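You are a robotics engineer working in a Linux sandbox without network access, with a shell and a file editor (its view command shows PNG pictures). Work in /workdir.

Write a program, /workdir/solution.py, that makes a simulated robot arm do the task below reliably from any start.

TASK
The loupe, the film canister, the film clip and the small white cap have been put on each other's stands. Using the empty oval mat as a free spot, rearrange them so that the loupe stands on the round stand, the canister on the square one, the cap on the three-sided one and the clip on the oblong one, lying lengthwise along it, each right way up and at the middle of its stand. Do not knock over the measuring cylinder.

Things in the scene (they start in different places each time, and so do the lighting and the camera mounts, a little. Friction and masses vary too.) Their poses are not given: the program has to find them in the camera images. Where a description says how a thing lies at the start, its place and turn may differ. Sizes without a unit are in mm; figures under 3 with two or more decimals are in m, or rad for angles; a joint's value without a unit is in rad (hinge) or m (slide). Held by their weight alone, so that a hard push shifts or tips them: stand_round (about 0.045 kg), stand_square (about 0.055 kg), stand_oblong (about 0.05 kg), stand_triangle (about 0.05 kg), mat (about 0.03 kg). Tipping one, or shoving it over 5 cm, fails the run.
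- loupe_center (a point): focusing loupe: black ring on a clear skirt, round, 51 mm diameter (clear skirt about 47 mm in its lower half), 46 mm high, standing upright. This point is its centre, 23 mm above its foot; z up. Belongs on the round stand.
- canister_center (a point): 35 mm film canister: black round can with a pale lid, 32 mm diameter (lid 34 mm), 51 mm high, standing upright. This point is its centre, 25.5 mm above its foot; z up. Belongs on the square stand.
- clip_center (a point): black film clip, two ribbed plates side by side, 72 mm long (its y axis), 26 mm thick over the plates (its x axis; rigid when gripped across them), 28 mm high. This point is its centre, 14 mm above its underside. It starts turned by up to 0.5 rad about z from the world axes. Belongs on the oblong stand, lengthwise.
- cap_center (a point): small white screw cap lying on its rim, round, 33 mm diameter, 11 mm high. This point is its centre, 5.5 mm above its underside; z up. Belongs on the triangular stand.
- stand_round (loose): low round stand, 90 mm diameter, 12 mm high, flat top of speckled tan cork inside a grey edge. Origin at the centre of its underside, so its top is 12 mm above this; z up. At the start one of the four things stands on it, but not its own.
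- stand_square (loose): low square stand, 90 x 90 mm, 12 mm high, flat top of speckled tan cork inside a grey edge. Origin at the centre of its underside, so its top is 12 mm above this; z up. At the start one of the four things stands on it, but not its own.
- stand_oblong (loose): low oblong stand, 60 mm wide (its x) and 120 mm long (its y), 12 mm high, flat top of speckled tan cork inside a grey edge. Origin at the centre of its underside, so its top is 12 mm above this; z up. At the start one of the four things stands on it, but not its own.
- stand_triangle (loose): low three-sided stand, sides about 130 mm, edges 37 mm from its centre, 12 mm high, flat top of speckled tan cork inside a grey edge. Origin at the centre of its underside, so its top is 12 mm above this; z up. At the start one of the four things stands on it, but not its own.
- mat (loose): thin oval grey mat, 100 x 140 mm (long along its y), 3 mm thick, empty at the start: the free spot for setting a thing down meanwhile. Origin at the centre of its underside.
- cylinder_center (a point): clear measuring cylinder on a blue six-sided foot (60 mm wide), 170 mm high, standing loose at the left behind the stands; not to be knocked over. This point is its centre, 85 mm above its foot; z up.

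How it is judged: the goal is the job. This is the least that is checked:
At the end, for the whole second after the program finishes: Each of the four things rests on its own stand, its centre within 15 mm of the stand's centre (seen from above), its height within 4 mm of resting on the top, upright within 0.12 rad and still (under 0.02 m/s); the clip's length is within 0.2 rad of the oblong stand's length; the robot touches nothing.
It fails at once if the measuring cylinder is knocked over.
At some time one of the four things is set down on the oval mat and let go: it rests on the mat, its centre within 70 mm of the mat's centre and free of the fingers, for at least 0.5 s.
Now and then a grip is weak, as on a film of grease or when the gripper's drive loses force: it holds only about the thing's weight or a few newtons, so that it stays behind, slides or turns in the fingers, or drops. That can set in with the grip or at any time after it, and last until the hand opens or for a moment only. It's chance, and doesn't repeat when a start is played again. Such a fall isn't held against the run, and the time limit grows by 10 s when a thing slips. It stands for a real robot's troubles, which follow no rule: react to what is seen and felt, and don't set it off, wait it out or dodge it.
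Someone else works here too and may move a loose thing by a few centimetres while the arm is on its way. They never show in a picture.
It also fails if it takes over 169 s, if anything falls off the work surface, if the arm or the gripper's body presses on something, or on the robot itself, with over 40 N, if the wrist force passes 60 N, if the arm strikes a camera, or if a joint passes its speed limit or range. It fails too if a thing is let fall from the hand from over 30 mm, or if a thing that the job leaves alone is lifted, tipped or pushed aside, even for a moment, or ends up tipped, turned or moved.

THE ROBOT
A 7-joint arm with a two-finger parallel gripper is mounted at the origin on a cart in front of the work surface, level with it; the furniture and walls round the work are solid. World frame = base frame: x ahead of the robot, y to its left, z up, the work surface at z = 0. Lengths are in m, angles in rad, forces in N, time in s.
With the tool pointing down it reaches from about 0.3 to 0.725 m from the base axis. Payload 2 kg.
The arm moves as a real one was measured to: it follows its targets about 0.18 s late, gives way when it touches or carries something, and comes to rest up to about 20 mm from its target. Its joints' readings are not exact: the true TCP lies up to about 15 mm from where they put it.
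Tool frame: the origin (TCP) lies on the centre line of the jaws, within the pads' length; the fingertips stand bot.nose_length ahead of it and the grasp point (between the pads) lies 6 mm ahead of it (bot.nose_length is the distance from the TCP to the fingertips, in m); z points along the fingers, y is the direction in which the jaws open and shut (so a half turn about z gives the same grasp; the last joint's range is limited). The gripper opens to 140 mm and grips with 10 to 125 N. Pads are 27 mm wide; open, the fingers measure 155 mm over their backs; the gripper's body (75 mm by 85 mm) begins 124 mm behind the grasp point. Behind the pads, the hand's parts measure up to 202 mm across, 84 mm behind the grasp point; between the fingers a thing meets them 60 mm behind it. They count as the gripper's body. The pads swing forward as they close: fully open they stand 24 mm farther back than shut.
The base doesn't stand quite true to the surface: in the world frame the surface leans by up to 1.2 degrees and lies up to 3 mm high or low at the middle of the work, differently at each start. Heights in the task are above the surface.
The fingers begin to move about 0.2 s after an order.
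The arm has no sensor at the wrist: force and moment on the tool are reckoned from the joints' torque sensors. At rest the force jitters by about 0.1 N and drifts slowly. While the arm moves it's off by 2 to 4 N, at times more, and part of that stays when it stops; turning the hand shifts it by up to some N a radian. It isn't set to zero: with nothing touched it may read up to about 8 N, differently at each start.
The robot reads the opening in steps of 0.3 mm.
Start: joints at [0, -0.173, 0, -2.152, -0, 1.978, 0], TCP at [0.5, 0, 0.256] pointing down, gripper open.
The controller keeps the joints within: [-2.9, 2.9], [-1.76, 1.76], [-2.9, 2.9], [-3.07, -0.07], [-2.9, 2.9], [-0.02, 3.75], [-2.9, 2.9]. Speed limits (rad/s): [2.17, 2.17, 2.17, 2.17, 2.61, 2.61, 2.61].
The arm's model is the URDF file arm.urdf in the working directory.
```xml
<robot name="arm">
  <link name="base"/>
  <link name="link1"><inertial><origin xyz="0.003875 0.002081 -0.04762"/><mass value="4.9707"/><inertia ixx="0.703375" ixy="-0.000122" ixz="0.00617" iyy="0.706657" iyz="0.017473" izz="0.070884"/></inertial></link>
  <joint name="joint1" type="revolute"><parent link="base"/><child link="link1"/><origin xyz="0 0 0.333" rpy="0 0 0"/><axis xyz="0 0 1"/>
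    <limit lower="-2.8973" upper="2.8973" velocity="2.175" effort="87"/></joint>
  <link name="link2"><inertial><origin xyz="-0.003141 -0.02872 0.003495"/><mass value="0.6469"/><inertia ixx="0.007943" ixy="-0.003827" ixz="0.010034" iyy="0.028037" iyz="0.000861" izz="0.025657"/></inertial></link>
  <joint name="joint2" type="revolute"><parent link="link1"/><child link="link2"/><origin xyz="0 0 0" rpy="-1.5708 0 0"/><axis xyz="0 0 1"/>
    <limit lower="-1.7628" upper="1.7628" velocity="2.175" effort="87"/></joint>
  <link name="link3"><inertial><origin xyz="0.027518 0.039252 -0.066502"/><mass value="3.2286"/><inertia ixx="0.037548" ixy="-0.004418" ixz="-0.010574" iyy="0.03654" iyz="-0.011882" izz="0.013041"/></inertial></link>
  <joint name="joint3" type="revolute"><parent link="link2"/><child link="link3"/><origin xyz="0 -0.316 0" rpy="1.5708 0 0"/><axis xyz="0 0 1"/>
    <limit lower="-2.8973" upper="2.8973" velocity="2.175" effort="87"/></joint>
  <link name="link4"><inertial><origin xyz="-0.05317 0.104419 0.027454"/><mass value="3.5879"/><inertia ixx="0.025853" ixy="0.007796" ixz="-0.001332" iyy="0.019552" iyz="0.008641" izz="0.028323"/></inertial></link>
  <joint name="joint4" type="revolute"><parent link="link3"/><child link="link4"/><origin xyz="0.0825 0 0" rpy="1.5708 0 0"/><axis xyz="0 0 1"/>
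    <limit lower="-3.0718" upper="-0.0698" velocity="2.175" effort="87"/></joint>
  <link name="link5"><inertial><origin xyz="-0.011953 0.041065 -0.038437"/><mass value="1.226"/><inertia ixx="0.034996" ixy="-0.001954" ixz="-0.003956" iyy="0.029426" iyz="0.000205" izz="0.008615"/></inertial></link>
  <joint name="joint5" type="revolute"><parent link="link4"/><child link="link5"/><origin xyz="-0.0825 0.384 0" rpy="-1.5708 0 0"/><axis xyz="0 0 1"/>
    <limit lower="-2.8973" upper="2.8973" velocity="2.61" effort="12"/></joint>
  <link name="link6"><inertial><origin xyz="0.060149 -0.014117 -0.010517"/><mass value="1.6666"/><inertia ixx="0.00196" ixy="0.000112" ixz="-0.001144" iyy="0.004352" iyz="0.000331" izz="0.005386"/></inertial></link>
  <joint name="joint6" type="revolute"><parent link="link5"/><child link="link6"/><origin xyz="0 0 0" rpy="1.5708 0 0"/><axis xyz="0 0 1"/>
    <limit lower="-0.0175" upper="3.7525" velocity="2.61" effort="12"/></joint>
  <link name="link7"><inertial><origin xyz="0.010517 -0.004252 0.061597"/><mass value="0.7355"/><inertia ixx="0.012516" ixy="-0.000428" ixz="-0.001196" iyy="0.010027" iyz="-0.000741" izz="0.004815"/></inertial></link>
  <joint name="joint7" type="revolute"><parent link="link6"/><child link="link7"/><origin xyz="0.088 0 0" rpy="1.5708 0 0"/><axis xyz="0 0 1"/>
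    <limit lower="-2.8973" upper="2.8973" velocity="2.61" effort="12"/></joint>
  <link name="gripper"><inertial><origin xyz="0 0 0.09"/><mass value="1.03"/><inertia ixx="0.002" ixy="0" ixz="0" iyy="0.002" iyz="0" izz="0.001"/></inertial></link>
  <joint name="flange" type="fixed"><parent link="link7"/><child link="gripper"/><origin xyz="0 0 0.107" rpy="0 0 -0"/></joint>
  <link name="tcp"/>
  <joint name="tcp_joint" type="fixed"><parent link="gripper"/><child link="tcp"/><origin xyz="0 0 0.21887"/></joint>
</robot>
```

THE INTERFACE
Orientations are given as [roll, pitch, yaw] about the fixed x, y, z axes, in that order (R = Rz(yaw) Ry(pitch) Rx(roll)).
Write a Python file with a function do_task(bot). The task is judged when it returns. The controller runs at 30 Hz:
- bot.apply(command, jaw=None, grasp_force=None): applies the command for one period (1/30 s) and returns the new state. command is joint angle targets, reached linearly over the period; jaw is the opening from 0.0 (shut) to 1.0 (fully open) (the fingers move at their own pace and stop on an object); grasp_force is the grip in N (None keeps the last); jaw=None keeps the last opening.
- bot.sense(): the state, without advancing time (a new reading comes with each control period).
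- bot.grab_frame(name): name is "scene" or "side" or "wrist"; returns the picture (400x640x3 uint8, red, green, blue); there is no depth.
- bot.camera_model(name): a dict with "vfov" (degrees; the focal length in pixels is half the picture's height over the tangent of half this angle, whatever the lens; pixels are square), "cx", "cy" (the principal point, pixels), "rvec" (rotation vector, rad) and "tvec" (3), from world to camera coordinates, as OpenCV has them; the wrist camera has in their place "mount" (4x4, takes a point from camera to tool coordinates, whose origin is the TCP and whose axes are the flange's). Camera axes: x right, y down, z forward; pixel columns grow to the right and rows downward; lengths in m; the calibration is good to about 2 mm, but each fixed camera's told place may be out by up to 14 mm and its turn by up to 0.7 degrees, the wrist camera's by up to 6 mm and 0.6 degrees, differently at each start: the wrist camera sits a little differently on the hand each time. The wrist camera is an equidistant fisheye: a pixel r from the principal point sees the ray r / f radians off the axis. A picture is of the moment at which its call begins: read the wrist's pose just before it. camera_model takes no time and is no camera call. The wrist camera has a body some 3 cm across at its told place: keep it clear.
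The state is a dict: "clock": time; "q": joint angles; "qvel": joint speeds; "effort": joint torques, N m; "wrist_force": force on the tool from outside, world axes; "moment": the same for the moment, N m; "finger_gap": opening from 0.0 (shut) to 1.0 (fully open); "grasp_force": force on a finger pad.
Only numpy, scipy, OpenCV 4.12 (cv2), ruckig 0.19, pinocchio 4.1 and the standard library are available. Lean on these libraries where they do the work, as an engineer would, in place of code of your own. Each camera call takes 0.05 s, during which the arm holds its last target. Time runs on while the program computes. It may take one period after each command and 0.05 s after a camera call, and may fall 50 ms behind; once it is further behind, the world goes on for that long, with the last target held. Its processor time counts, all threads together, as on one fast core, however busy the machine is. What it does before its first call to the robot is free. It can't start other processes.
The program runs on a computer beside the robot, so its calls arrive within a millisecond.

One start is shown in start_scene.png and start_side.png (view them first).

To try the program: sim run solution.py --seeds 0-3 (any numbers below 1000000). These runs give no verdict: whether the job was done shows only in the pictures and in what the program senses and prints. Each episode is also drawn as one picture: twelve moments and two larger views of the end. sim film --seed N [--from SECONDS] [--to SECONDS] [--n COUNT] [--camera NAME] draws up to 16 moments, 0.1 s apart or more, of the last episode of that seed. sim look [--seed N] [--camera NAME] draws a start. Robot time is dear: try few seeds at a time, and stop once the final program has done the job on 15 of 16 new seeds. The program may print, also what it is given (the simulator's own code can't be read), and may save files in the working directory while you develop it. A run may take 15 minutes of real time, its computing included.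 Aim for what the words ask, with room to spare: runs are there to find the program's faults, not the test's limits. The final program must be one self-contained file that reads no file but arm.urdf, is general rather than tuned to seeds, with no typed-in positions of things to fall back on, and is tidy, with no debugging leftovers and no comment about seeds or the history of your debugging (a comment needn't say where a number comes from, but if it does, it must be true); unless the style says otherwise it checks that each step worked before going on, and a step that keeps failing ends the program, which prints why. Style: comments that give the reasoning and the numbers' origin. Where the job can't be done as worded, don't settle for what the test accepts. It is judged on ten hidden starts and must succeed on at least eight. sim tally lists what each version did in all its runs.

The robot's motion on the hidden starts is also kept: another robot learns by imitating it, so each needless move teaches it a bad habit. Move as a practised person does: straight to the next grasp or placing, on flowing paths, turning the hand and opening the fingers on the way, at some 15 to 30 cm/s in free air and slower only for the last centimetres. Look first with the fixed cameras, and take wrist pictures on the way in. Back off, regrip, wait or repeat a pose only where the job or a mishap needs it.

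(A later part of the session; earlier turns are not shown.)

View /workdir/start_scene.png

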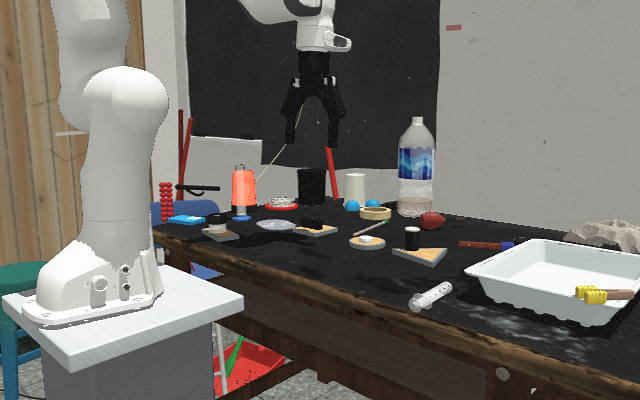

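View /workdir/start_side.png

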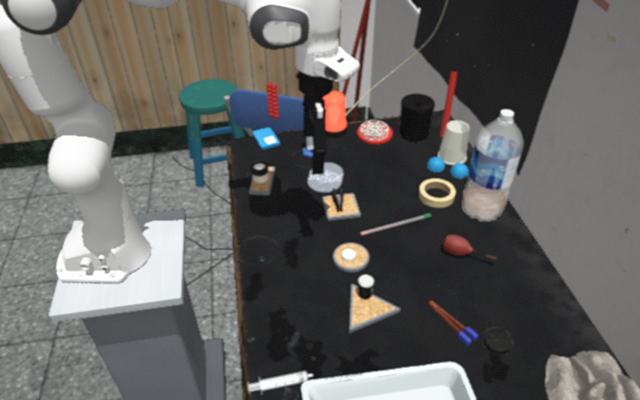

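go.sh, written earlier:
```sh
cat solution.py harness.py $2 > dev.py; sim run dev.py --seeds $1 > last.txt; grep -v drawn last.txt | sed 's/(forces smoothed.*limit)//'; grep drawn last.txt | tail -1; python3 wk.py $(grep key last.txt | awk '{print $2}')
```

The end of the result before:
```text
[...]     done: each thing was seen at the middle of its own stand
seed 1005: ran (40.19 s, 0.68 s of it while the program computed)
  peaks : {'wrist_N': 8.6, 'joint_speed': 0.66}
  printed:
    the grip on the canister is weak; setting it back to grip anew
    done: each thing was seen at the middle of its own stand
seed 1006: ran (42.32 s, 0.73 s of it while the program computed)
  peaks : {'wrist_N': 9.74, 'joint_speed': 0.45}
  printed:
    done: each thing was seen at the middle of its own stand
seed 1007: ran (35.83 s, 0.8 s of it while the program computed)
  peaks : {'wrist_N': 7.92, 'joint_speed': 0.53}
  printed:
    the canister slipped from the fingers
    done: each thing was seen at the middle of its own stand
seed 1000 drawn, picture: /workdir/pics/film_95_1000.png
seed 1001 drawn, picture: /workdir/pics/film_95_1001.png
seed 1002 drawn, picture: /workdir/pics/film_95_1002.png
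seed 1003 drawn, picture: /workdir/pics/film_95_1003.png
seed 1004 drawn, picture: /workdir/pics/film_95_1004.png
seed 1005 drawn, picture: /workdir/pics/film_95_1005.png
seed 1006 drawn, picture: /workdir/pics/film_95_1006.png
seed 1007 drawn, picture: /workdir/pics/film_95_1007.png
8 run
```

```bash
cd /workdir; python3 an.py 77736 t 23.25 23.8; sim run solution.py --seeds 1008-1015 > fin2.txt; sed 's/(forces smoothed.*limit)//' fin2.txt | grep -v drawn; python3 - <<'E'
import cv2,numpy as np,re
F=re.findall(r'picture: (\S+)',open('fin1.txt').read()+open('fin2.txt').read())
O=[]
for f in F:
    c=cv2.resize(cv2.convertScaleAbs(cv2.imread(f)[790:1070,770:1060],alpha=1.5),None,fx=1.7,fy=1.7,interpolation=cv2.INTER_CUBIC);cv2.putText(c,f[-8:-4],(5,465),0,.7,(0,255,255),2);O.append(c)
for n,k in(('o1',0),('o2',8)):cv2.imwrite(f'pics/{n}.png',np.vstack([np.hstack(O[i:i+4]) for i in(k,k+4)]))
E
```

View /workdir/pics/o1.png

View /workdir/pics/o2.png

```text
23.27 [ 507.1   24.8   14.8 -109.8] [-0.1 -0.3 -0.1] F-0.7 j0 g29.3 29.3
23.31 [ 507.1   24.8   14.8 -109.8] [ 0.1 -0.3  0. ] F-1.8 j0 g29.3 29.3
23.34 [ 507.1   24.8   14.8 -109.8] [-0.  -0.3 -0.1] F-2.1 j0 g29.3 29.3
23.38 [ 507.1   24.8   14.8 -109.8] [-0.  -0.2 -0.2] F-1.4 j0 g29.3 29.3
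23.46 [ 507.1   24.8   15.4 -109.8] [ 0.4 -0.8 -1.1] F-0.5 j0 g29.3 29.4
23.49 [ 507.1   24.8   16.2 -109.8] [ 0.4 -0.8 -1.9] F-0.2 j0 g29.3 29.4
23.52 [ 507.1   24.8   17.3 -109.8] [ 0.4 -0.8 -3. ] F-2.6 j0 g31.1 9.9
23.56 [ 507.1   24.8   18.9 -109.8] [ 0.2 -0.8 -4.3] F-3.0 j0 g31.6 3.1
23.59 [ 507.1   24.8   20.9 -109.8] [-0.  -0.8 -5.5] F-3.1 j0 g31.6 1.3
23.62 [ 507.1   24.8   23.2 -109.8] [-0.3 -0.8 -6.3] F-3.4 j0 g31.6 0.9
23.66 [ 507.1   24.8   25.6 -109.8] [-0.6 -0.7 -6.9] F-2.9 j0 g31.6 0.4
23.69 [ 507.1   24.8   28.2 -109.8] [-0.7 -0.6 -7. ] F-3.1 j0 g31.4 0.2
23.73 [ 507.1   24.8   30.7 -109.8] [-0.7 -0.5 -6.7] F-2.8 j0 g25.2 0.0
23.76 [ 507.1   24.8   33.2 -109.8] [-0.5 -0.3 -6.2] F-3.1 j0 g11.7 0.0
23.79 [ 507.1   24.8   35.5 -109.8] [-0.2 -0.2 -5.4] F-2.7 j0 g1.5 0.0
seed 1008: ran (34.24 s, 0.64 s of it while the program computed)
  peaks : {'wrist_N': 9.59, 'joint_speed': 0.65}
  printed:
    done: each thing was seen at the middle of its own stand
seed 1009: ran (31.93 s, 0.67 s of it while the program computed)
  peaks : {'wrist_N': 10.71, 'joint_speed': 0.46}
  printed:
    done: each thing was seen at the middle of its own stand
seed 1010: ran (32.57 s, 0.74 s of it while the program computed)
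  peaks : {'wrist_N': 9.19, 'joint_speed': 0.55}
  printed:
    done: each thing was seen at the middle of its own stand
seed 1011: ran (39.81 s, 0.66 s of it while the program computed)
  peaks : {'wrist_N': 9.94, 'joint_speed': 0.45}
  printed:
    done: each thing was seen at the middle of its own stand
seed 1012: ran (44.12 s, 0.7 s of it while the program computed)
  peaks : {'wrist_N': 9.08, 'joint_speed': 0.69}
  printed:
    the canister slipped from the fingers
    done: each thing was seen at the middle of its own stand
seed 1013: ran (33.93 s, 0.63 s of it while the program computed)
  peaks : {'wrist_N': 10.2, 'joint_speed': 0.54}
  printed:
    done: each thing was seen at the middle of its own stand
seed 1014: ran (34.18 s, 0.65 s of it while the program computed)
  peaks : {'wrist_N': 9.74, 'joint_speed': 0.65}
  printed:
    done: each thing was seen at the middle of its own stand
seed 1015: ran (37.3 s, 0.67 s of it while the program computed)
  peaks : {'wrist_N': 10.49, 'joint_speed': 0.51}
  printed:
    the grip on the canister is weak; setting it back to grip anew
    done: each thing was seen at the middle of its own stand
8 run
```

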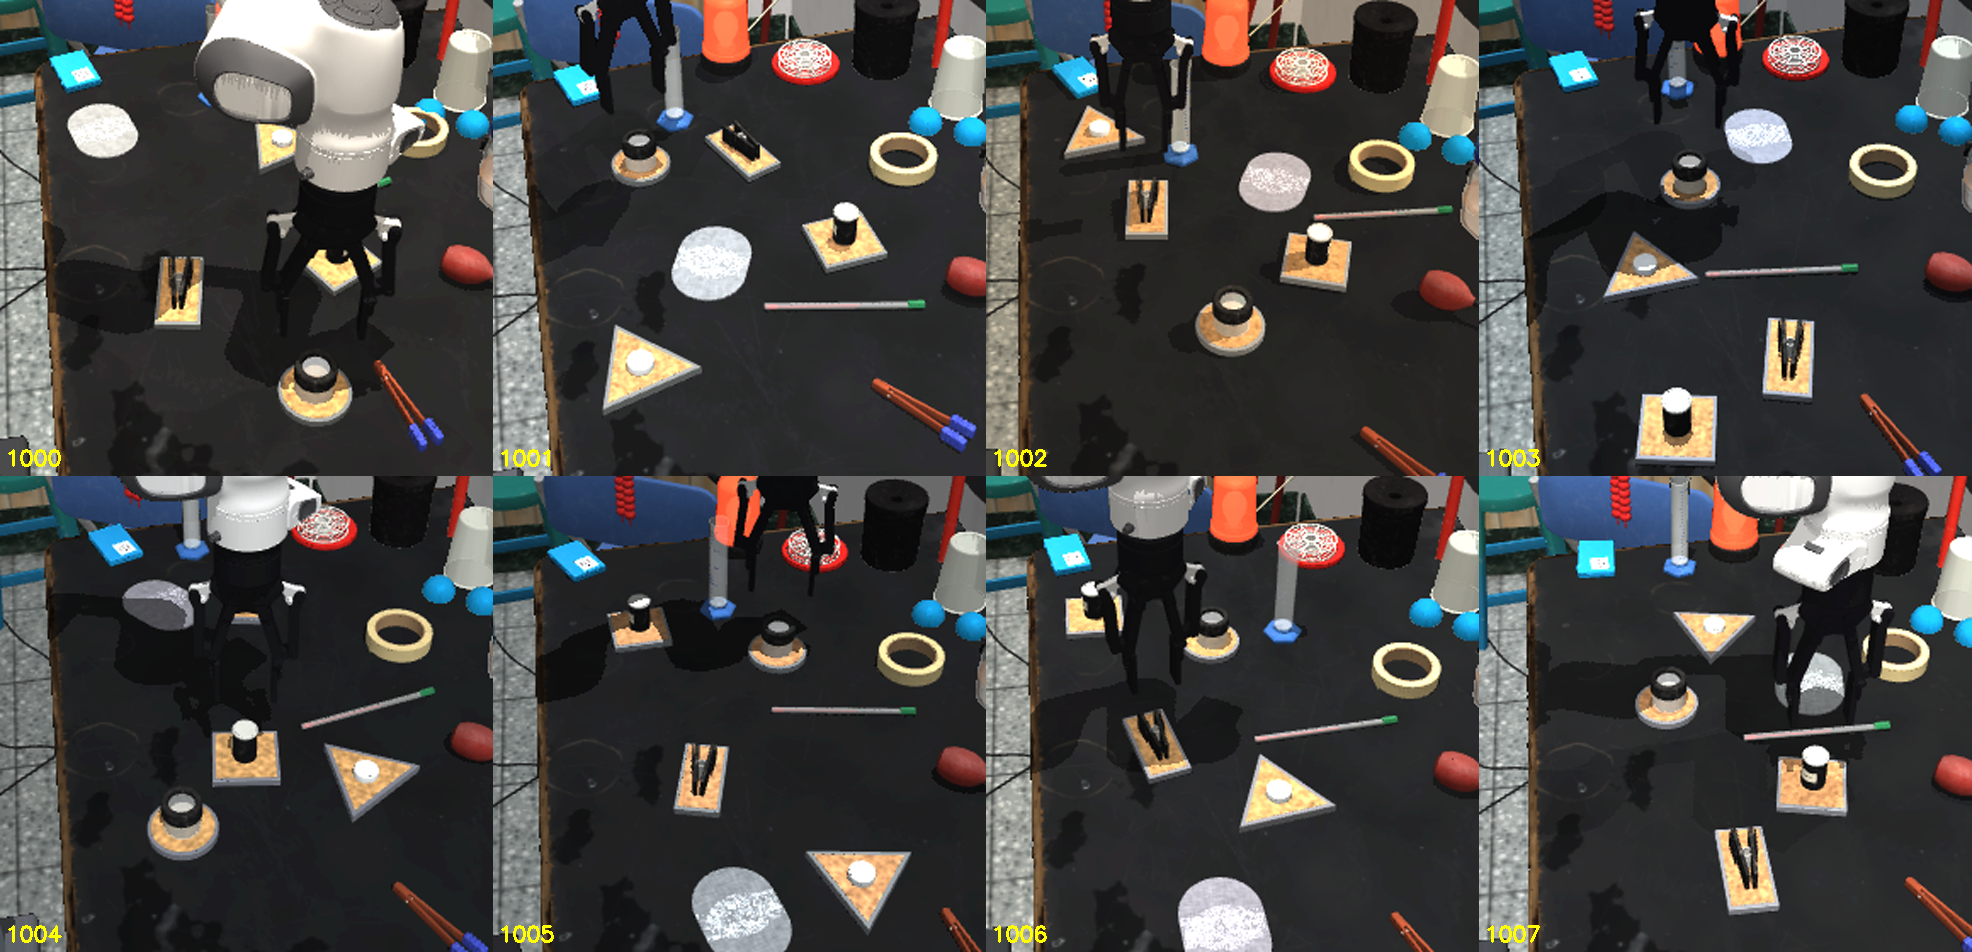

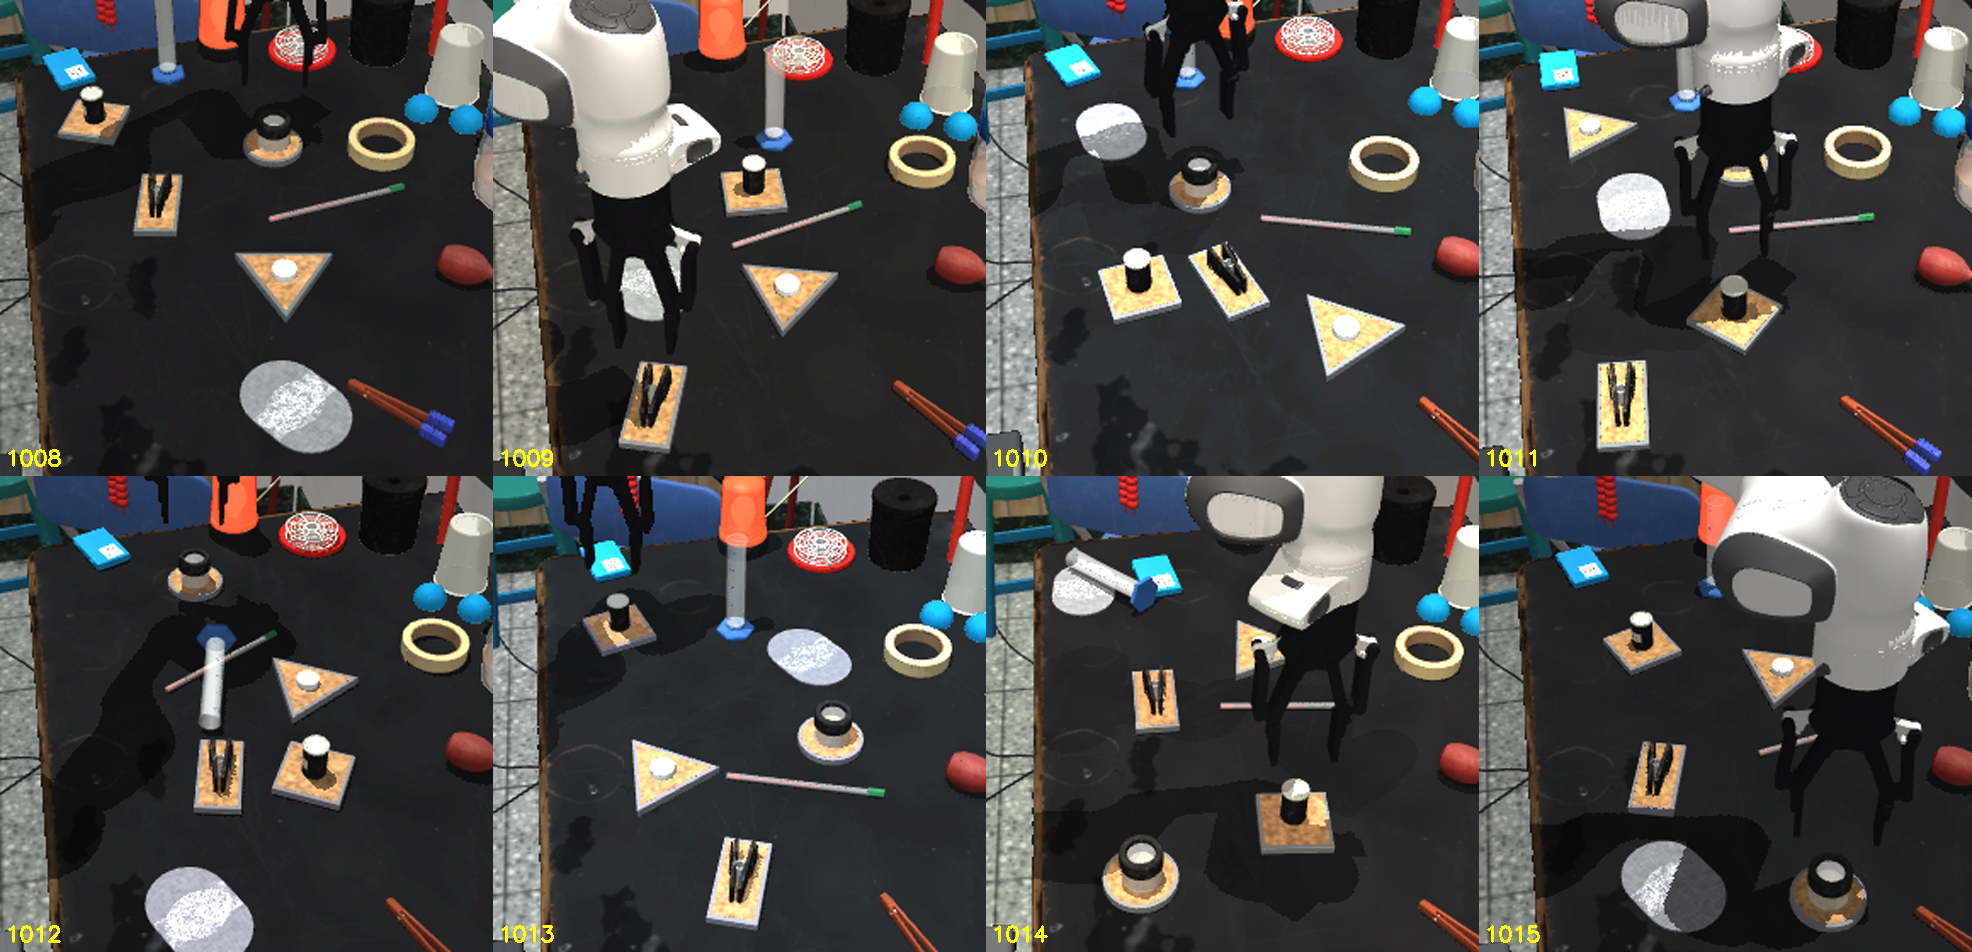

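```bash
cd /workdir; cat >> harness.py <<'E'
def planned(s,r,aims):
    aim,path=r;g=aim();P=path.at(np.linspace(0,1,40)[:,None],g);P[:,2]=g[2]
    ev('>plan',path.start[:4]*[1e3,1e3,1e3,57.3],g[:4]*[1e3,1e3,1e3,57.3],'bow',path.bow[:2]*1e3,'cyl',s.scene.cylinder.foot[:2]*1e3,'clear',1e3*clearance(P,s.arm.gap if s.grip else s.arm.opening,axis_points(s.scene.cylinder,10)))
hook(Job,'plan',planned)
E
sh go.sh 1012; K1=$(grep key last.txt | awk '{print $2}'); sh go.sh 1014;K2=$(grep key last.txt | awk '{print $2}'); for k in $K1 $K2; do python3 an.py $k s | grep plan; done; python3 - $K1 $K2 <<'E'
from an import *
cv2.imwrite('pics/w.png',np.vstack([np.hstack([f['im'] for f in load(k)['f'][:2]]) for k in sys.argv[1:]])[...,::-1])
E
```

View /workdir/pics/w.png

```text
seed 1012: ran (40.6 s, 0.65 s of it while the program computed)
  peaks : {'wrist_N': 9.13, 'joint_speed': 0.69}
  printed:
    key 92671
    39.30 !! done: each thing was seen at the middle of its own stand
    39.30 !! END clip 1.9 canister 0.8 cap 1.1 loupe 1.4 yaw 0.01 dict_values([2, 2, 1, 1])
1 run
seed 1012 drawn, picture: /workdir/pics/film_104_1012.png
92671 contacts ['0.20', '-1.33', '0.68', '-2.33', '-2.47', '1.91']
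seed 1014: ran (38.29 s, 0.71 s of it while the program computed)
  peaks : {'wrist_N': 9.91, 'joint_speed': 0.65}
  printed:
    key 32491
    28.54 !! the grip on the canister is weak; setting it back to grip anew
    36.99 !! done: each thing was seen at the middle of its own stand
    36.99 !! END cap 1.5 loupe 3.4 clip 0.9 canister 4.0 yaw 0.00 dict_values([1, 3, 1, 1])
1 run
seed 1014 drawn, picture: /workdir/pics/film_105_1014.png
32491 contacts ['11.43', '2.21', '1.44', '-3.36', '12.82', '-8.03']
   jump 5.03 cylinder [-11.9  18.9   0. ]
0.75 >plan [499.4   0.  226.6   0. ] [ 504.9 -103.5   28.     0. ] bow [0. 0.] cyl [548.6 213.9] clear 112.42
3.02 >plan [ 508.2 -103.8   28.2    0. ] [ 444.5 -301.6   18.7    0. ] bow [ 0. -0.] cyl [545.6 215.9] clear 250.35
5.68 >plan [ 446.  -302.1   18.9    0. ] [ 638.6 -123.9   19.   -89. ] bow [-0.  0.] cyl [544.1 219.3] clear 257.62
9.07 >plan [ 635.1 -122.9   19.3  -86.2] [ 508.7 -104.4   19.  -103.5] bow [0. 0.] cyl [544.1 219.3] clear 231.43
11.27 >plan [ 508.6 -101.1   17.7 -103.3] [ 446.  -304.2   19.  -103.3] bow [ 0. -0.] cyl [544.1 219.3] clear 228.46
14.18 >plan [ 444.9 -305.    19.3 -103.3] [ 630.3 -123.9   27.8 -103.3] bow [-0.  0.] cyl [544.1 219.3] clear 257.40
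16.93 >plan [ 630.8 -123.8   28.4 -103.3] [ 662.6   37.6   26.  -103.3] bow [-0.  0.] cyl [544.1 219.3] clear 143.45
19.73 >plan [ 663.8   39.3   26.2 -103.3] [ 446.6 -303.3   17.3 -103.3] bow [-0.  0.] cyl [541.7 215. ] clear 139.44
23.18 >plan [ 446.2 -303.4   15.  -103.3] [ 541.   321.1   14.5 -103.3] bow [ 0. -0.] cyl [541.2 215.4] clear 0.00
27.60 >plan [ 539.8  320.6   14.8 -103.3] [ 665.7   44.5   14.4 -103.3] bow [-0. -0.] cyl [549.2 211.1] clear 0.00
30.42 >plan [ 665.9   43.8   11.9 -103.3] [ 447.6 -302.4   17.  -103.3] bow [-0.  0.] cyl [549.2 211.1] clear 131.00
33.97 >plan [ 447.4 -302.    17.2 -103.3] [ 547.2  322.    26.2 -103.3] bow [ 0. -0.] cyl [549.2 211.1] clear 0.00
38.17 >plan [ 547.1  322.4   28.1 -103.3] [ 547.1  322.4  120.  -103.3] bow [ 0. -0.] cyl [549.2 211.1] clear 89.12
0.81 >plan [499.4   0.  226.6   0. ] [606.7 147.7  28.  -22.5] bow [ 0. -0.] cyl [526.1 229.9] clear 54.78
3.44 >plan [611.6 162.7  28.3 -22.5] [503.  328.1  18.6 -67.5] bow [-0. -0.] cyl [519.5 245.5] clear 0.00
5.71 >plan [503.  328.1  30.  -67.5] [ 400.1 -253.7   14.5  -67.5] bow [ 0. -0.] cyl [512.4 265.3] clear 0.00
9.94 >plan [ 403.7 -253.6   14.6  -67.5] [621.8 148.4  14.6 -67.5] bow [-0.  0.] cyl [512.4 265.3] clear 74.13
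13.19 >plan [623.1 146.3  16.7 -67.5] [456.1  49.7  26.  -67.5] bow [ 0. -0.] cyl [512.4 265.3] clear 83.08
15.86 >plan [454.1  50.4  26.3 -67.5] [ 409.6 -255.    26.1  -67.5] bow [ 0. -0.] cyl [512.4 265.3] clear 159.78
18.86 >plan [ 410.  -255.3   27.5  -67.5] [ 612.7 -193.3   19.  -100.2] bow [-0.  0.] cyl [512.4 265.3] clear 368.34
21.77 >plan [ 607.8 -197.5   19.3 -101.5] [452.2  51.8  19.1 -91.4] bow [0. 0.] cyl [512.4 265.3] clear 139.25
24.62 >plan [452.6  48.9  15.8 -92.1] [503.1 326.8  19.  -92.1] bow [ 0. -0.] cyl [512.4 265.3] clear 0.00
27.79 >plan [507.7 319.2  19.3 -92.1] [ 605.7 -193.9   27.8  -92.1] bow [-0. -0.] cyl [512.4 265.3] clear 0.00
28.54 >plan [507.7 319.2  63.8 -92.1] [507.7 319.2  19.3 -92.1] bow [ 0. -0.] cyl [512.4 265.3] clear 8.71
29.64 >plan [507.7 319.2  32.1 -92.1] [507.8 319.5  19.  -92.1] bow [ 0. -0.] cyl [512.4 265.3] clear 8.71
31.84 >plan [509.1 320.9  19.3 -92.1] [ 605.7 -193.7   27.9  -92.1] bow [-0. -0.] cyl [512.4 265.3] clear 0.00
35.83 >plan [ 605.4 -193.9   18.4  -92.1] [ 605.4 -193.9  120.   -92.1] bow [ 0. -0.] cyl [512.4 265.3] clear 396.24
```

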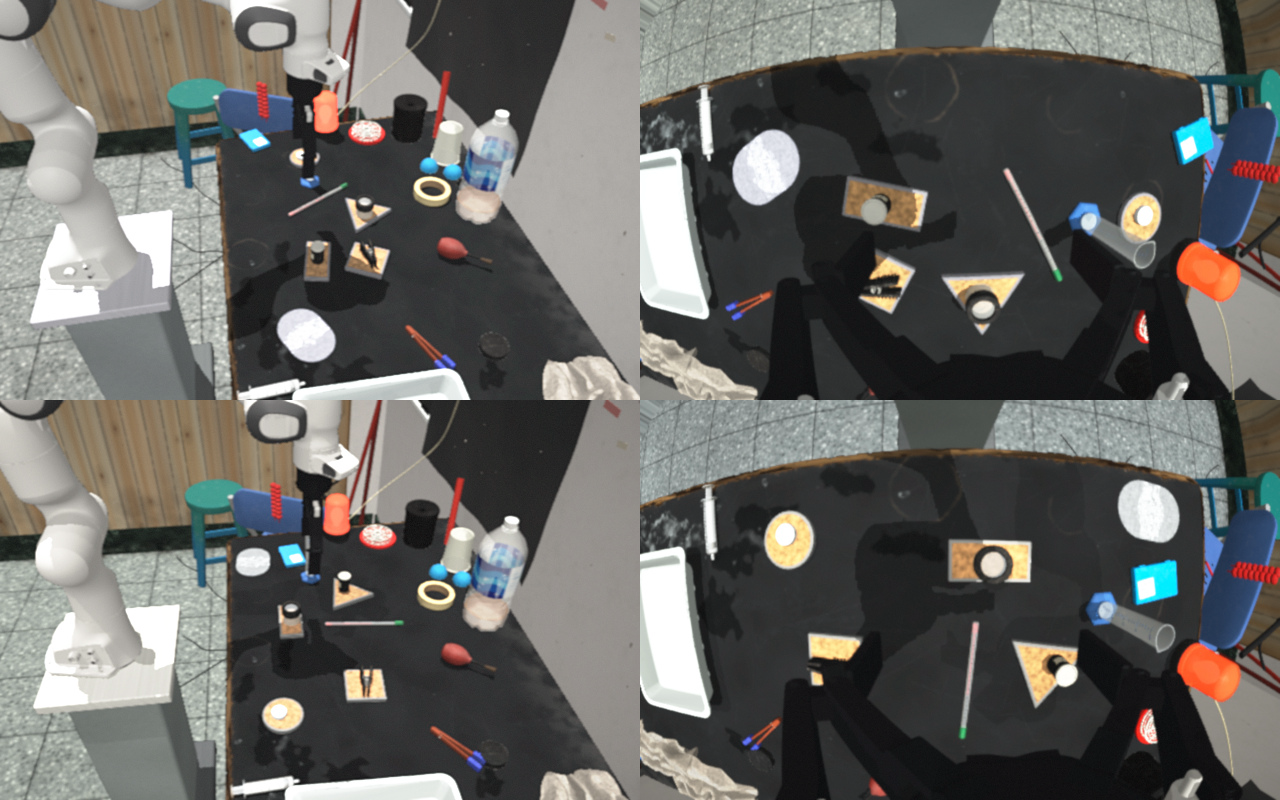

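```bash
cd /workdir; python3 - <<'E'
from ed import *
with Ed() as e:
    e.r("    return cv2.merge([rest * (1 - lit), rest * lit, cork, azure])","    grey = ramp(abs(red - blue) / (np.maximum(red, blue) + 10), 0.45, 0.3)  # vivid is not pale\n    return cv2.merge([rest * (1 - lit), rest * lit * grey, cork, azure])")
    e.r("blobs(views, PALE, 0.12, 2)","blobs(views, PALE, 0.1, 4)")
    e.r("                if best.quality < 0.1:","                if best.quality < (0.6 if name == \"mat\" else 0.1):  # only the mat is bare")
    e.span("@dataclass\nclass Path:","def clearance",'''class Path:
    """A level path from a pose to a goal that may still shift. It may swing out by the vector
    `bow`, furthest at the share `peak` of the way."""

    def __init__(self, start, goal, bow, peak):
        self.start, self.bow = start, bow
        self.ahead = np.linspace(0, 1, 201)
        power = 1 / min(peak, 1 - peak)
        self.aside = ((self.ahead / peak) ** peak
                      * ((1 - self.ahead) / (1 - peak)) ** (1 - peak)) ** power
        steps = (np.outer(np.diff(self.ahead), (goal - start)[:2])
                 + np.outer(np.diff(self.aside), bow[:2]))
        self.arc = np.r_[0, np.cumsum(np.linalg.norm(steps, axis=1) + 1e-9)]
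        self.length = self.arc[-1]

    def at(self, share, goal):
        """The pose at a share of the path's length; for a column of shares, rows of poses."""
        ahead, aside = (np.interp(share * self.length, self.arc, table)
                        for table in (self.ahead, self.aside))
        return self.start + ahead * (goal - self.start) + aside * self.bow

    def samples(self, goal):
        """Poses at SHARES of it, to be safe all as low as the goal."""
        poses = self.at(SHARES[:, None], goal)
        poses[:, 2] = goal[2]
        return poses


''')
    e.r("CREEP = 0.012     # the slow end of a descent\n",'''CREEP = 0.012     # the slow end of a descent
LITTER = 0.03     # height allowed for the unknown flat things that lie between the stands
# Room between the hand and the cylinder's axis (its wall is some 15 mm out): as wished, and
# the least at a stand close to it.
BERTH, LEAST_BERTH = 0.06, 0.022
SHARES = np.linspace(0, 1, 33)
''')
    e.r('''    """The least distance from boxes round the fingers, their links, the wrist and its camera,
    in any of the poses, to any of the points."""''','''    """For each pose, the least distance to the points from boxes round the fingers, their
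    links, the wrist and its camera."""''')
    e.span("    local = np.vstack([(points - pose","\n\ndef axis_points",'''    local = np.array([(points - pose[:3]) @ orientation(pose) for pose in poses])
    outside = np.maximum(abs(local[:, :, None] - boxes[:, 0]) - boxes[:, 1], 0)
    return np.sqrt(np.square(outside).sum(-1).min((1, 2)))
''')
    e.r('''        self.length = max(np.hypot(distance(path.start, goal), 3 * np.linalg.norm(path.bow)),
''','''        # A bow counts extra, so that a tight curve is taken more slowly.
        self.length = max(path.length + np.linalg.norm(path.bow) / 2,
''')
    e.span("    def plan(self","    def travel(",'''    def berths(self, poses):
        """The room between the hand and the cylinder's axis in each of these poses."""
        gap = self.grip.gap + JAW_ROOM if self.grip else self.arm.opening
        return clearance(poses, gap, axis_points(self.scene.cylinder, 10))

    def too_near(self, poses):
        """Which poses of a path pass nearer to the cylinder than wished, and than its nearer
        end must be."""
        berths = self.berths(poses)
        from_ends = np.linalg.norm(poses[:, None, :2] - poses[[0, -1], :2], axis=2)
        needed = (berths[[0, -1]] - 0.004 + 0.1 * from_ends).min(1)
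        return berths < np.minimum(needed, BERTH)

    def plan(self, aims):
        """Of several ways to hold the hand at the goal, take the one with the least turn and
        detour that keeps clear of the neighbours and goes round the cylinder, or else over it."""
        start, scene = self.arm.pose, self.scene
        gap = self.grip.gap if self.grip else self.arm.opening
        middle = np.mean([support.foot[:2] for support in scene.supports()], 0)

        def awkwardness(goal):
            """In m of detour that it would be worth to avoid it."""
            berth = self.berths([goal])[0]
            crowding = sum(max(0, 0.008 - clearance([goal], gap, thing.corners())[0])
                           for thing in scene.things.values()
                           if 0.025 < distance(thing.foot, goal) < 0.2)
            return (0.05 * abs(goal[3] - start[3]) + 10 * max(0, BERTH - berth) + 20 * crowding
                    if berth > LEAST_BERTH else np.inf)

        best, least = None, np.inf
        for base, aim in sorted(((awkwardness(aim()), aim) for aim in aims), key=lambda a: a[0]):
            goal = aim()
            # Detours go towards the middle of the work: round it stands tall clutter.
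            dx, dy = (goal - start)[:2] / (distance(goal, start) + 1e-9)
            across = np.array([dy, -dx, 0, 0, 0])
            across *= np.sign(across[:2] @ (middle - (start + goal)[:2] / 2))
            for bow, peak in [(0, 0.5), *product((0.03, 0.06, 0.09, 0.12, 0.16), (0.5, 0.22, 0.78))]:
                if base + bow >= least:
                    break
                path = Path(start, goal, bow * across, peak)
                poses = path.samples(goal)
                cost = base + bow + SHAPES["cylinder"].height * self.too_near(poses).any()
                if cost < least and in_work_area(path.at(peak, goal)) and self.reachable(poses[::4]):
                    best, least = (aim, path), cost
        if best is None:
            raise Failure("the next place is out of reach or too near the cylinder")
        return best

    def floors(self, poses):
        """The least height of the hand in each of these poses. Within 85 mm of a thing, the
        fingers or their load may pass over it."""
        scene = self.scene
        tops = np.array([max((thing.top for thing in scene.things.values()
                              if distance(thing.foot, pose) < 0.085), default=0.0)
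                         for pose in poses])
        tops[self.too_near(poses)] = scene.cylinder.top + HEADROOM
        return np.maximum(tops, SHAPES["round"].height) + self.overhang + HEADROOM

''')
    e.span("        shares = np.linspace(0, 1, 21)","        crossing = descending",'''        poses, cylinder = path.samples(goal), self.scene.cylinder
        floors = self.floors(poses)
        # The hand climbs at over half its speed across, so far obstacles need not delay it.
        run_up = np.maximum(SHARES * glide.length - 0.03, 0)
        leave = max(leave, (floors - HEADROOM - run_up / 2).max())
        cruise = max(floors.max(), max(leave, gate, LITTER + self.overhang) + HEADROOM)
''')
    e.r('''        while not abort():
            pose, wanted''','''        while not abort():
            ahead = SHARES >= glide.share - 0.05
            if (distance(self.scene.cylinder.foot, cylinder.foot) > 0.015
                    and (ahead & (floors < cylinder.top) & (self.berths(poses) < 0.03)).any()):
                print("the cylinder has been moved into the way")
                self.stop(glide, goal)
                return self.travel(aims, watch, leave, gate, abort)
            pose, wanted''')
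    e.r("floors[shares >= glide.share - 0.05]","floors[ahead]")
    e.r('''        while abs(glide.climb) > 0.01 or glide.speed > 0.01:
            self.tick(partial(glide.brake, goal))
        return None
''','''        self.stop(glide, goal)
        return None

    def stop(self, glide, goal):
        while abs(glide.climb) > 0.01 or glide.speed > 0.01:
            self.tick(partial(glide.brake, goal))
''')
    e.span("        glide, watch = Glide(path, goal), self.watch(None, name)","    def work_jaws",'''        glide, watch = Glide(path, goal), self.watch(None, name)
        floors = self.floors(path.samples(goal))
        crossing = False
        while np.linalg.norm(arm.pose - goal) > 1e-4:
            # Until then it only rises: a lost thing may stand anywhere, up to 63 mm high.
            crossing |= arm.pose[2] > max(0.075, floors.max() - HEADROOM)
            height = max(goal[2], floors[SHARES >= glide.share - 0.02].max())
            self.tick(partial(glide.advance, goal, crossing, height, 0.0), watch)

''')
    e.r('''    def run(self):''','''    @property
    def overhang(self):
        return self.grip.overhang if self.grip else 0.0

    def run(self):''')
    e.r("(floor < gate + 0.003 or glide.time_left < 0.4)","(floor < gate + 0.003 or glide.time_left < 0.3)")
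from an import *
for k in('92671','32491'):
    L=load(k);a,b=L['f'][:2];pickle.dump(dict(s=dict(L['t'][0][2],q=b['q'],finger_gap=1.),side=a['im'],wrist=b['im'],side_m=a['model'],wrist_m=b['model']),open(f'data/start_x{k}.pkl','wb'))
E
sim run probe.py --seeds 200-239 | tail -1
cat > t4.py <<'E'
from an import *
import glob,time,copy,solution
from multiprocessing import Pool
m=pin.buildModelFromUrdf('arm.urdf')
class B:
    nose_length=.025
    def __init__(s,d):s.d=d
    def sense(s):return s.d['s']
    def grab_frame(s,n):return s.d[n]
    def camera_model(s,n):return s.d[n+'_m']
def one(a):
    i,f=a;b=B(pickle.load(open(f,'rb')))
    try:j=Job(b,m)
    except Failure as x:return f'{i} FAIL {x}',b.d['side'][110:360,220:450]
    s=j.scene;S=s.supports();v=s.side_view();v.pose[:3,3]-=np.mean([match(v,x,.04,step=.003).body.foot-x.foot for x in S],0)
    im=show(dict(im=v.image,model=b.d['side_m'],pose=v.pose,q=None,open=v.open|255,t=i,bodies=[(x.name,x.foot,x.yaw) for x in S+[s.cylinder,*s.things.values()]]))[50:,90:320]
    out=f'{i} '+''.join(str(s.support_under(t.foot))[0] for t in s.things.values());T0=copy.deepcopy(s.things);A=j.arm;p0=A.pose.copy();q0=A.wanted.copy();A.easing[:]=A.calibration;r=np.random.default_rng(i)
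    for trial in range(2):
        if trial:
            while 1:
                c=np.r_[r.uniform(.5,.66),r.uniform(.12,.3),0];d=min(distance(c,x.foot) for x in S+list(T0.values()))
                if d>.095 and (d<.125 or r.random()<.01):break
            s.cylinder=Body('cylinder',c)
        s.things=copy.deepcopy(T0);A.pose=p0.copy();A.wanted=q0.copy();j.tries=dict.fromkeys(HOME,0);j.grip=j.parking=None;R=dict(c=9,t=0,z=0,p=0,n=9)
        def step(pose,after,dt=PERIOD,lead=0):
            A.pose=pose;A.wanted=A.solve(pose,A.wanted)[0];R['t']+=dt
            g=A.opening or (j.grip.gap if j.grip else GRIP_READING[min(s.things,key=lambda n:distance(s.things[n].foot,pose))])
            A.state=dict(A.state,q=A.wanted,clock=R['t'],finger_gap=g/.14,grasp_force=30)
            R['c']=min(R['c'],clearance([pose],g,axis_points(s.cylinder,18))[0])
            if j.grip:
                R['z']=max(R['z'],pose[2]);l=j.load()
                for t in [*s.things.values(),s.cylinder]:
                    if l.foot[2]<t.top+.003:R['n']=min(R['n'],distance(l.foot,t.foot))
        A.step=step;j.watch=lambda *a:repeat(False);j.review=lambda:0
        def plan(a):t=time.process_time();x=Job.plan(j,a);R['p']=max(R['p'],time.process_time()-t);return x
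        j.plan=plan
        try:j.run()
        except Failure as x:out+=f' FAIL {x}'
        out+=' | c%.0f n%.0f t%.0f z%.0f p%.0f'%(R['c']*1e3,min(R['n'],.999)*1e3,R['t'],R['z']*1e3,R['p']*1e3)
    return out,im
with Pool(4) as p:X=p.map(one,list(enumerate(sorted(glob.glob('data/start_*')))))
for a,b in zip(X[::2],X[1::2]+[('',0)]):print(a[0].ljust(64),b[0])
O=[x[1] for x in X];O+=[O[0]*0]*(-len(O)%11);cv2.imwrite('pics/w.png',cv2.resize(np.vstack([np.hstack(O[i:i+11]) for i in range(0,len(O),11)]),None,fx=.78,fy=.78,interpolation=cv2.INTER_AREA)[...,::-1])
E
OMP_NUM_THREADS=1 OPENBLAS_NUM_THREADS=1 timeout 900 python3 t4.py
```

View /workdir/pics/w.png

```text
40 run
0 tors | c142 n134 t29 z73 p6 | c57 n103 t29 z73 p6              1 tosr | c59 n137 t36 z80 p7 | c64 n121 t36 z80 p6
2 otrs | c72 n141 t40 z73 p24 | c25 n96 t41 z73 p20              3 tors | c82 n130 t30 z73 p9 | c67 n121 t33 z215 p45
4 tors | c90 n157 t31 z89 p5 | c63 n110 t31 z89 p23              5 tors | c138 n151 t28 z73 p7 | c29 n97 t31 z206 p46
6 tors | c75 n138 t29 z80 p7 | c42 n118 t30 z80 p9               7 tosr | c85 n160 t35 z73 p8 | c26 n114 t38 z206 p43
8 tors | c97 n134 t30 z73 p6 | c52 n125 t30 z73 p6               9 tosr | c65 n90 t36 z73 p6 | c49 n90 t36 z73 p6
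10 otrs | c76 n149 t38 z76 p4 | c37 n113 t43 z216 p42            11 tosr | c43 n95 t33 z73 p37 | c25 n95 t36 z216 p13
12 tors | c92 n133 t29 z80 p6 | c65 n119 t29 z80 p6              13 tosr | c104 n120 t35 z73 p6 | c83 n120 t35 z73 p6
14 tors | c126 n88 t28 z73 p7 | c60 n88 t28 z73 p9               15 tosr | c140 n146 t35 z92 p6 | c39 n93 t36 z92 p7
16 otrs | c162 n180 t33 z73 p6 | c63 n110 t33 z73 p6             17 tors | c61 n97 t33 z216 p29 | c29 n97 t34 z216 p41
18 tosr | c125 n155 t38 z92 p5 | c37 n99 t38 z92 p5              19 tosr | c132 n94 t34 z73 p6 | c64 n94 t34 z73 p7
20 tors | c60 n87 t28 z73 p6 | c37 n87 t30 z73 p12               21 tosr | c63 n129 t38 z80 p6 | c65 n111 t38 z80 p10
22 otrs | c92 n148 t35 z73 p3 | c45 n99 t36 z73 p31              23 otrs | c72 n134 t35 z89 p6 | c41 n96 t35 z89 p7
24 tosr | c33 n110 t37 z85 p5 | c26 n102 t41 z215 p42            25 otsr | c76 n101 t31 z73 p5 | c30 n101 t33 z73 p41
26 tosr | c76 n98 t33 z73 p8 | c50 n96 t33 z73 p11               27 otsr | c209 n115 t29 z92 p7 | c57 n102 t29 z92 p7
28 tors | c65 n103 t29 z73 p10 | c52 n103 t29 z73 p19            29 otsr | c68 n142 t29 z73 p6 | c61 n124 t29 z73 p6
30 otsr | c80 n102 t29 z73 p6 | c45 n102 t30 z73 p8              31 otrs | c90 n133 t35 z73 p7 | c58 n117 t35 z73 p7
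32 otrs | c123 n139 t35 z92 p7 | c68 n119 t35 z92 p8             33 tors | c138 n108 t30 z73 p7 | c26 n98 t36 z216 p47
34 tosr | c64 n102 t37 z85 p5 | c54 n90 t38 z85 p18              35 otsr | c60 n127 t29 z76 p8 | c25 n102 t34 z215 p53
36 tosr | c44 n98 t34 z92 p8 | c37 n98 t34 z92 p6                37 tors | c34 n104 t33 z85 p38 | c40 n114 t35 z216 p41
38 tosr | c57 n114 t38 z92 p21 | c36 n109 t41 z216 p18           39 otrs | c53 n113 t37 z80 p9 | c28 n110 t43 z215 p37
40 otsr | c106 n105 t28 z73 p7 | c60 n105 t28 z73 p6             41 tosr | c97 n111 t33 z80 p8 | c56 n111 t33 z80 p7
42 otsr | c91 n104 t28 z73 p7 | c60 n104 t28 z73 p7              43 tosr | c89 n160 t34 z73 p7 | c37 n97 t36 z73 p16
44 otsr | c90 n123 t30 z89 p5 | c32 n99 t34 z216 p15             45 otrs | c116 n118 t37 z73 p6 | c53 n101 t38 z73 p22
46 tosr | c49 n110 t37 z73 p5 | c34 n96 t39 z207 p30             47 tors | c60 n112 t30 z73 p11 | c55 n101 t30 z73 p7
48 tosr | c62 n85 t38 z73 p4 | c35 n106 t40 z80 p44              49 otsr | c146 n115 t28 z73 p6 | c51 n98 t29 z76 p6
50 tosr | c25 n135 t43 z213 p42 | c49 n119 t44 z216 p59          51 tosr | c112 n131 t38 z92 p6 | c30 n107 t47 z214 p39
52 otsr | c70 n136 t28 z89 p6 | c51 n108 t28 z89 p6              53 otsr | c62 n118 t28 z73 p6 | c35 n109 t29 z73 p6
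54 otrs | c45 n117 t37 z92 p17 | c26 n115 t40 z213 p43           55 otrs | c111 n146 t39 z85 p4 | c25 n94 t41 z85 p24
56 otrs | c126 n142 t35 z80 p5 | c29 n102 t38 z202 p57           57 tors | c90 n126 t30 z73 p5 | c25 n108 t34 z216 p70
58 tors | c72 n133 t31 z73 p14 | c39 n98 t34 z214 p19            59 tosr | c115 n121 t34 z73 p7 | c58 n112 t34 z73 p7
60 otsr | c145 n143 t28 z92 p6 | c55 n110 t28 z92 p6             61 tors | c58 n107 t30 z73 p6 | c56 n101 t30 z73 p5
62 tosr | c86 n94 t37 z89 p7 | c53 n94 t37 z89 p29               63 otrs | c83 n107 t36 z85 p10 | c38 n107 t37 z214 p36
64 otrs | c142 n121 t34 z73 p4 | c59 n112 t34 z73 p5             65 otsr | c121 n91 t29 z76 p7 | c60 n109 t31 z207 p21
66 otsr | c59 n93 t31 z89 p6 | c47 n93 t31 z89 p6                67 tors | c190 n126 t29 z85 p6 | c40 n95 t30 z85 p24
68 tors | c82 n135 t29 z80 p12 | c50 n116 t29 z80 p29            69 otsr | c60 n126 t29 z73 p8 | c25 n96 t36 z216 p38
70 otsr | c63 n90 t32 z215 p37 | c62 n90 t34 z216 p39            71 otrs | c66 n109 t36 z92 p7 | c42 n109 t36 z92 p7
72 otsr | c112 n132 t30 z80 p6 | c32 n96 t31 z80 p16             73 otsr | c99 n94 t29 z89 p5 | c60 n94 t30 z89 p5
74 otsr | c65 n113 t29 z73 p6 | c53 n99 t29 z73 p6               75 otrs | c46 n93 t34 z76 p7 | c54 n107 t36 z216 p41
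76 otrs | c93 n136 t36 z73 p5 | c68 n116 t36 z73 p5              77 tosr | c68 n105 t34 z73 p8 | c58 n105 t34 z73 p25
78 tosr | c65 n132 t37 z85 p6 | c25 n111 t39 z85 p23             79 tors | c183 n118 t29 z89 p6 | c51 n96 t31 z89 p19
80 tosr | c60 n123 t38 z92 p5 | c27 n108 t40 z202 p34            81 tosr | c88 n122 t35 z80 p5 | c52 n97 t35 z80 p6
82 otsr | c58 n103 t32 z73 p34 | c30 n99 t33 z73 p40             83 tosr | c25 n106 t40 z214 p40 | c29 n121 t40 z214 p43
```

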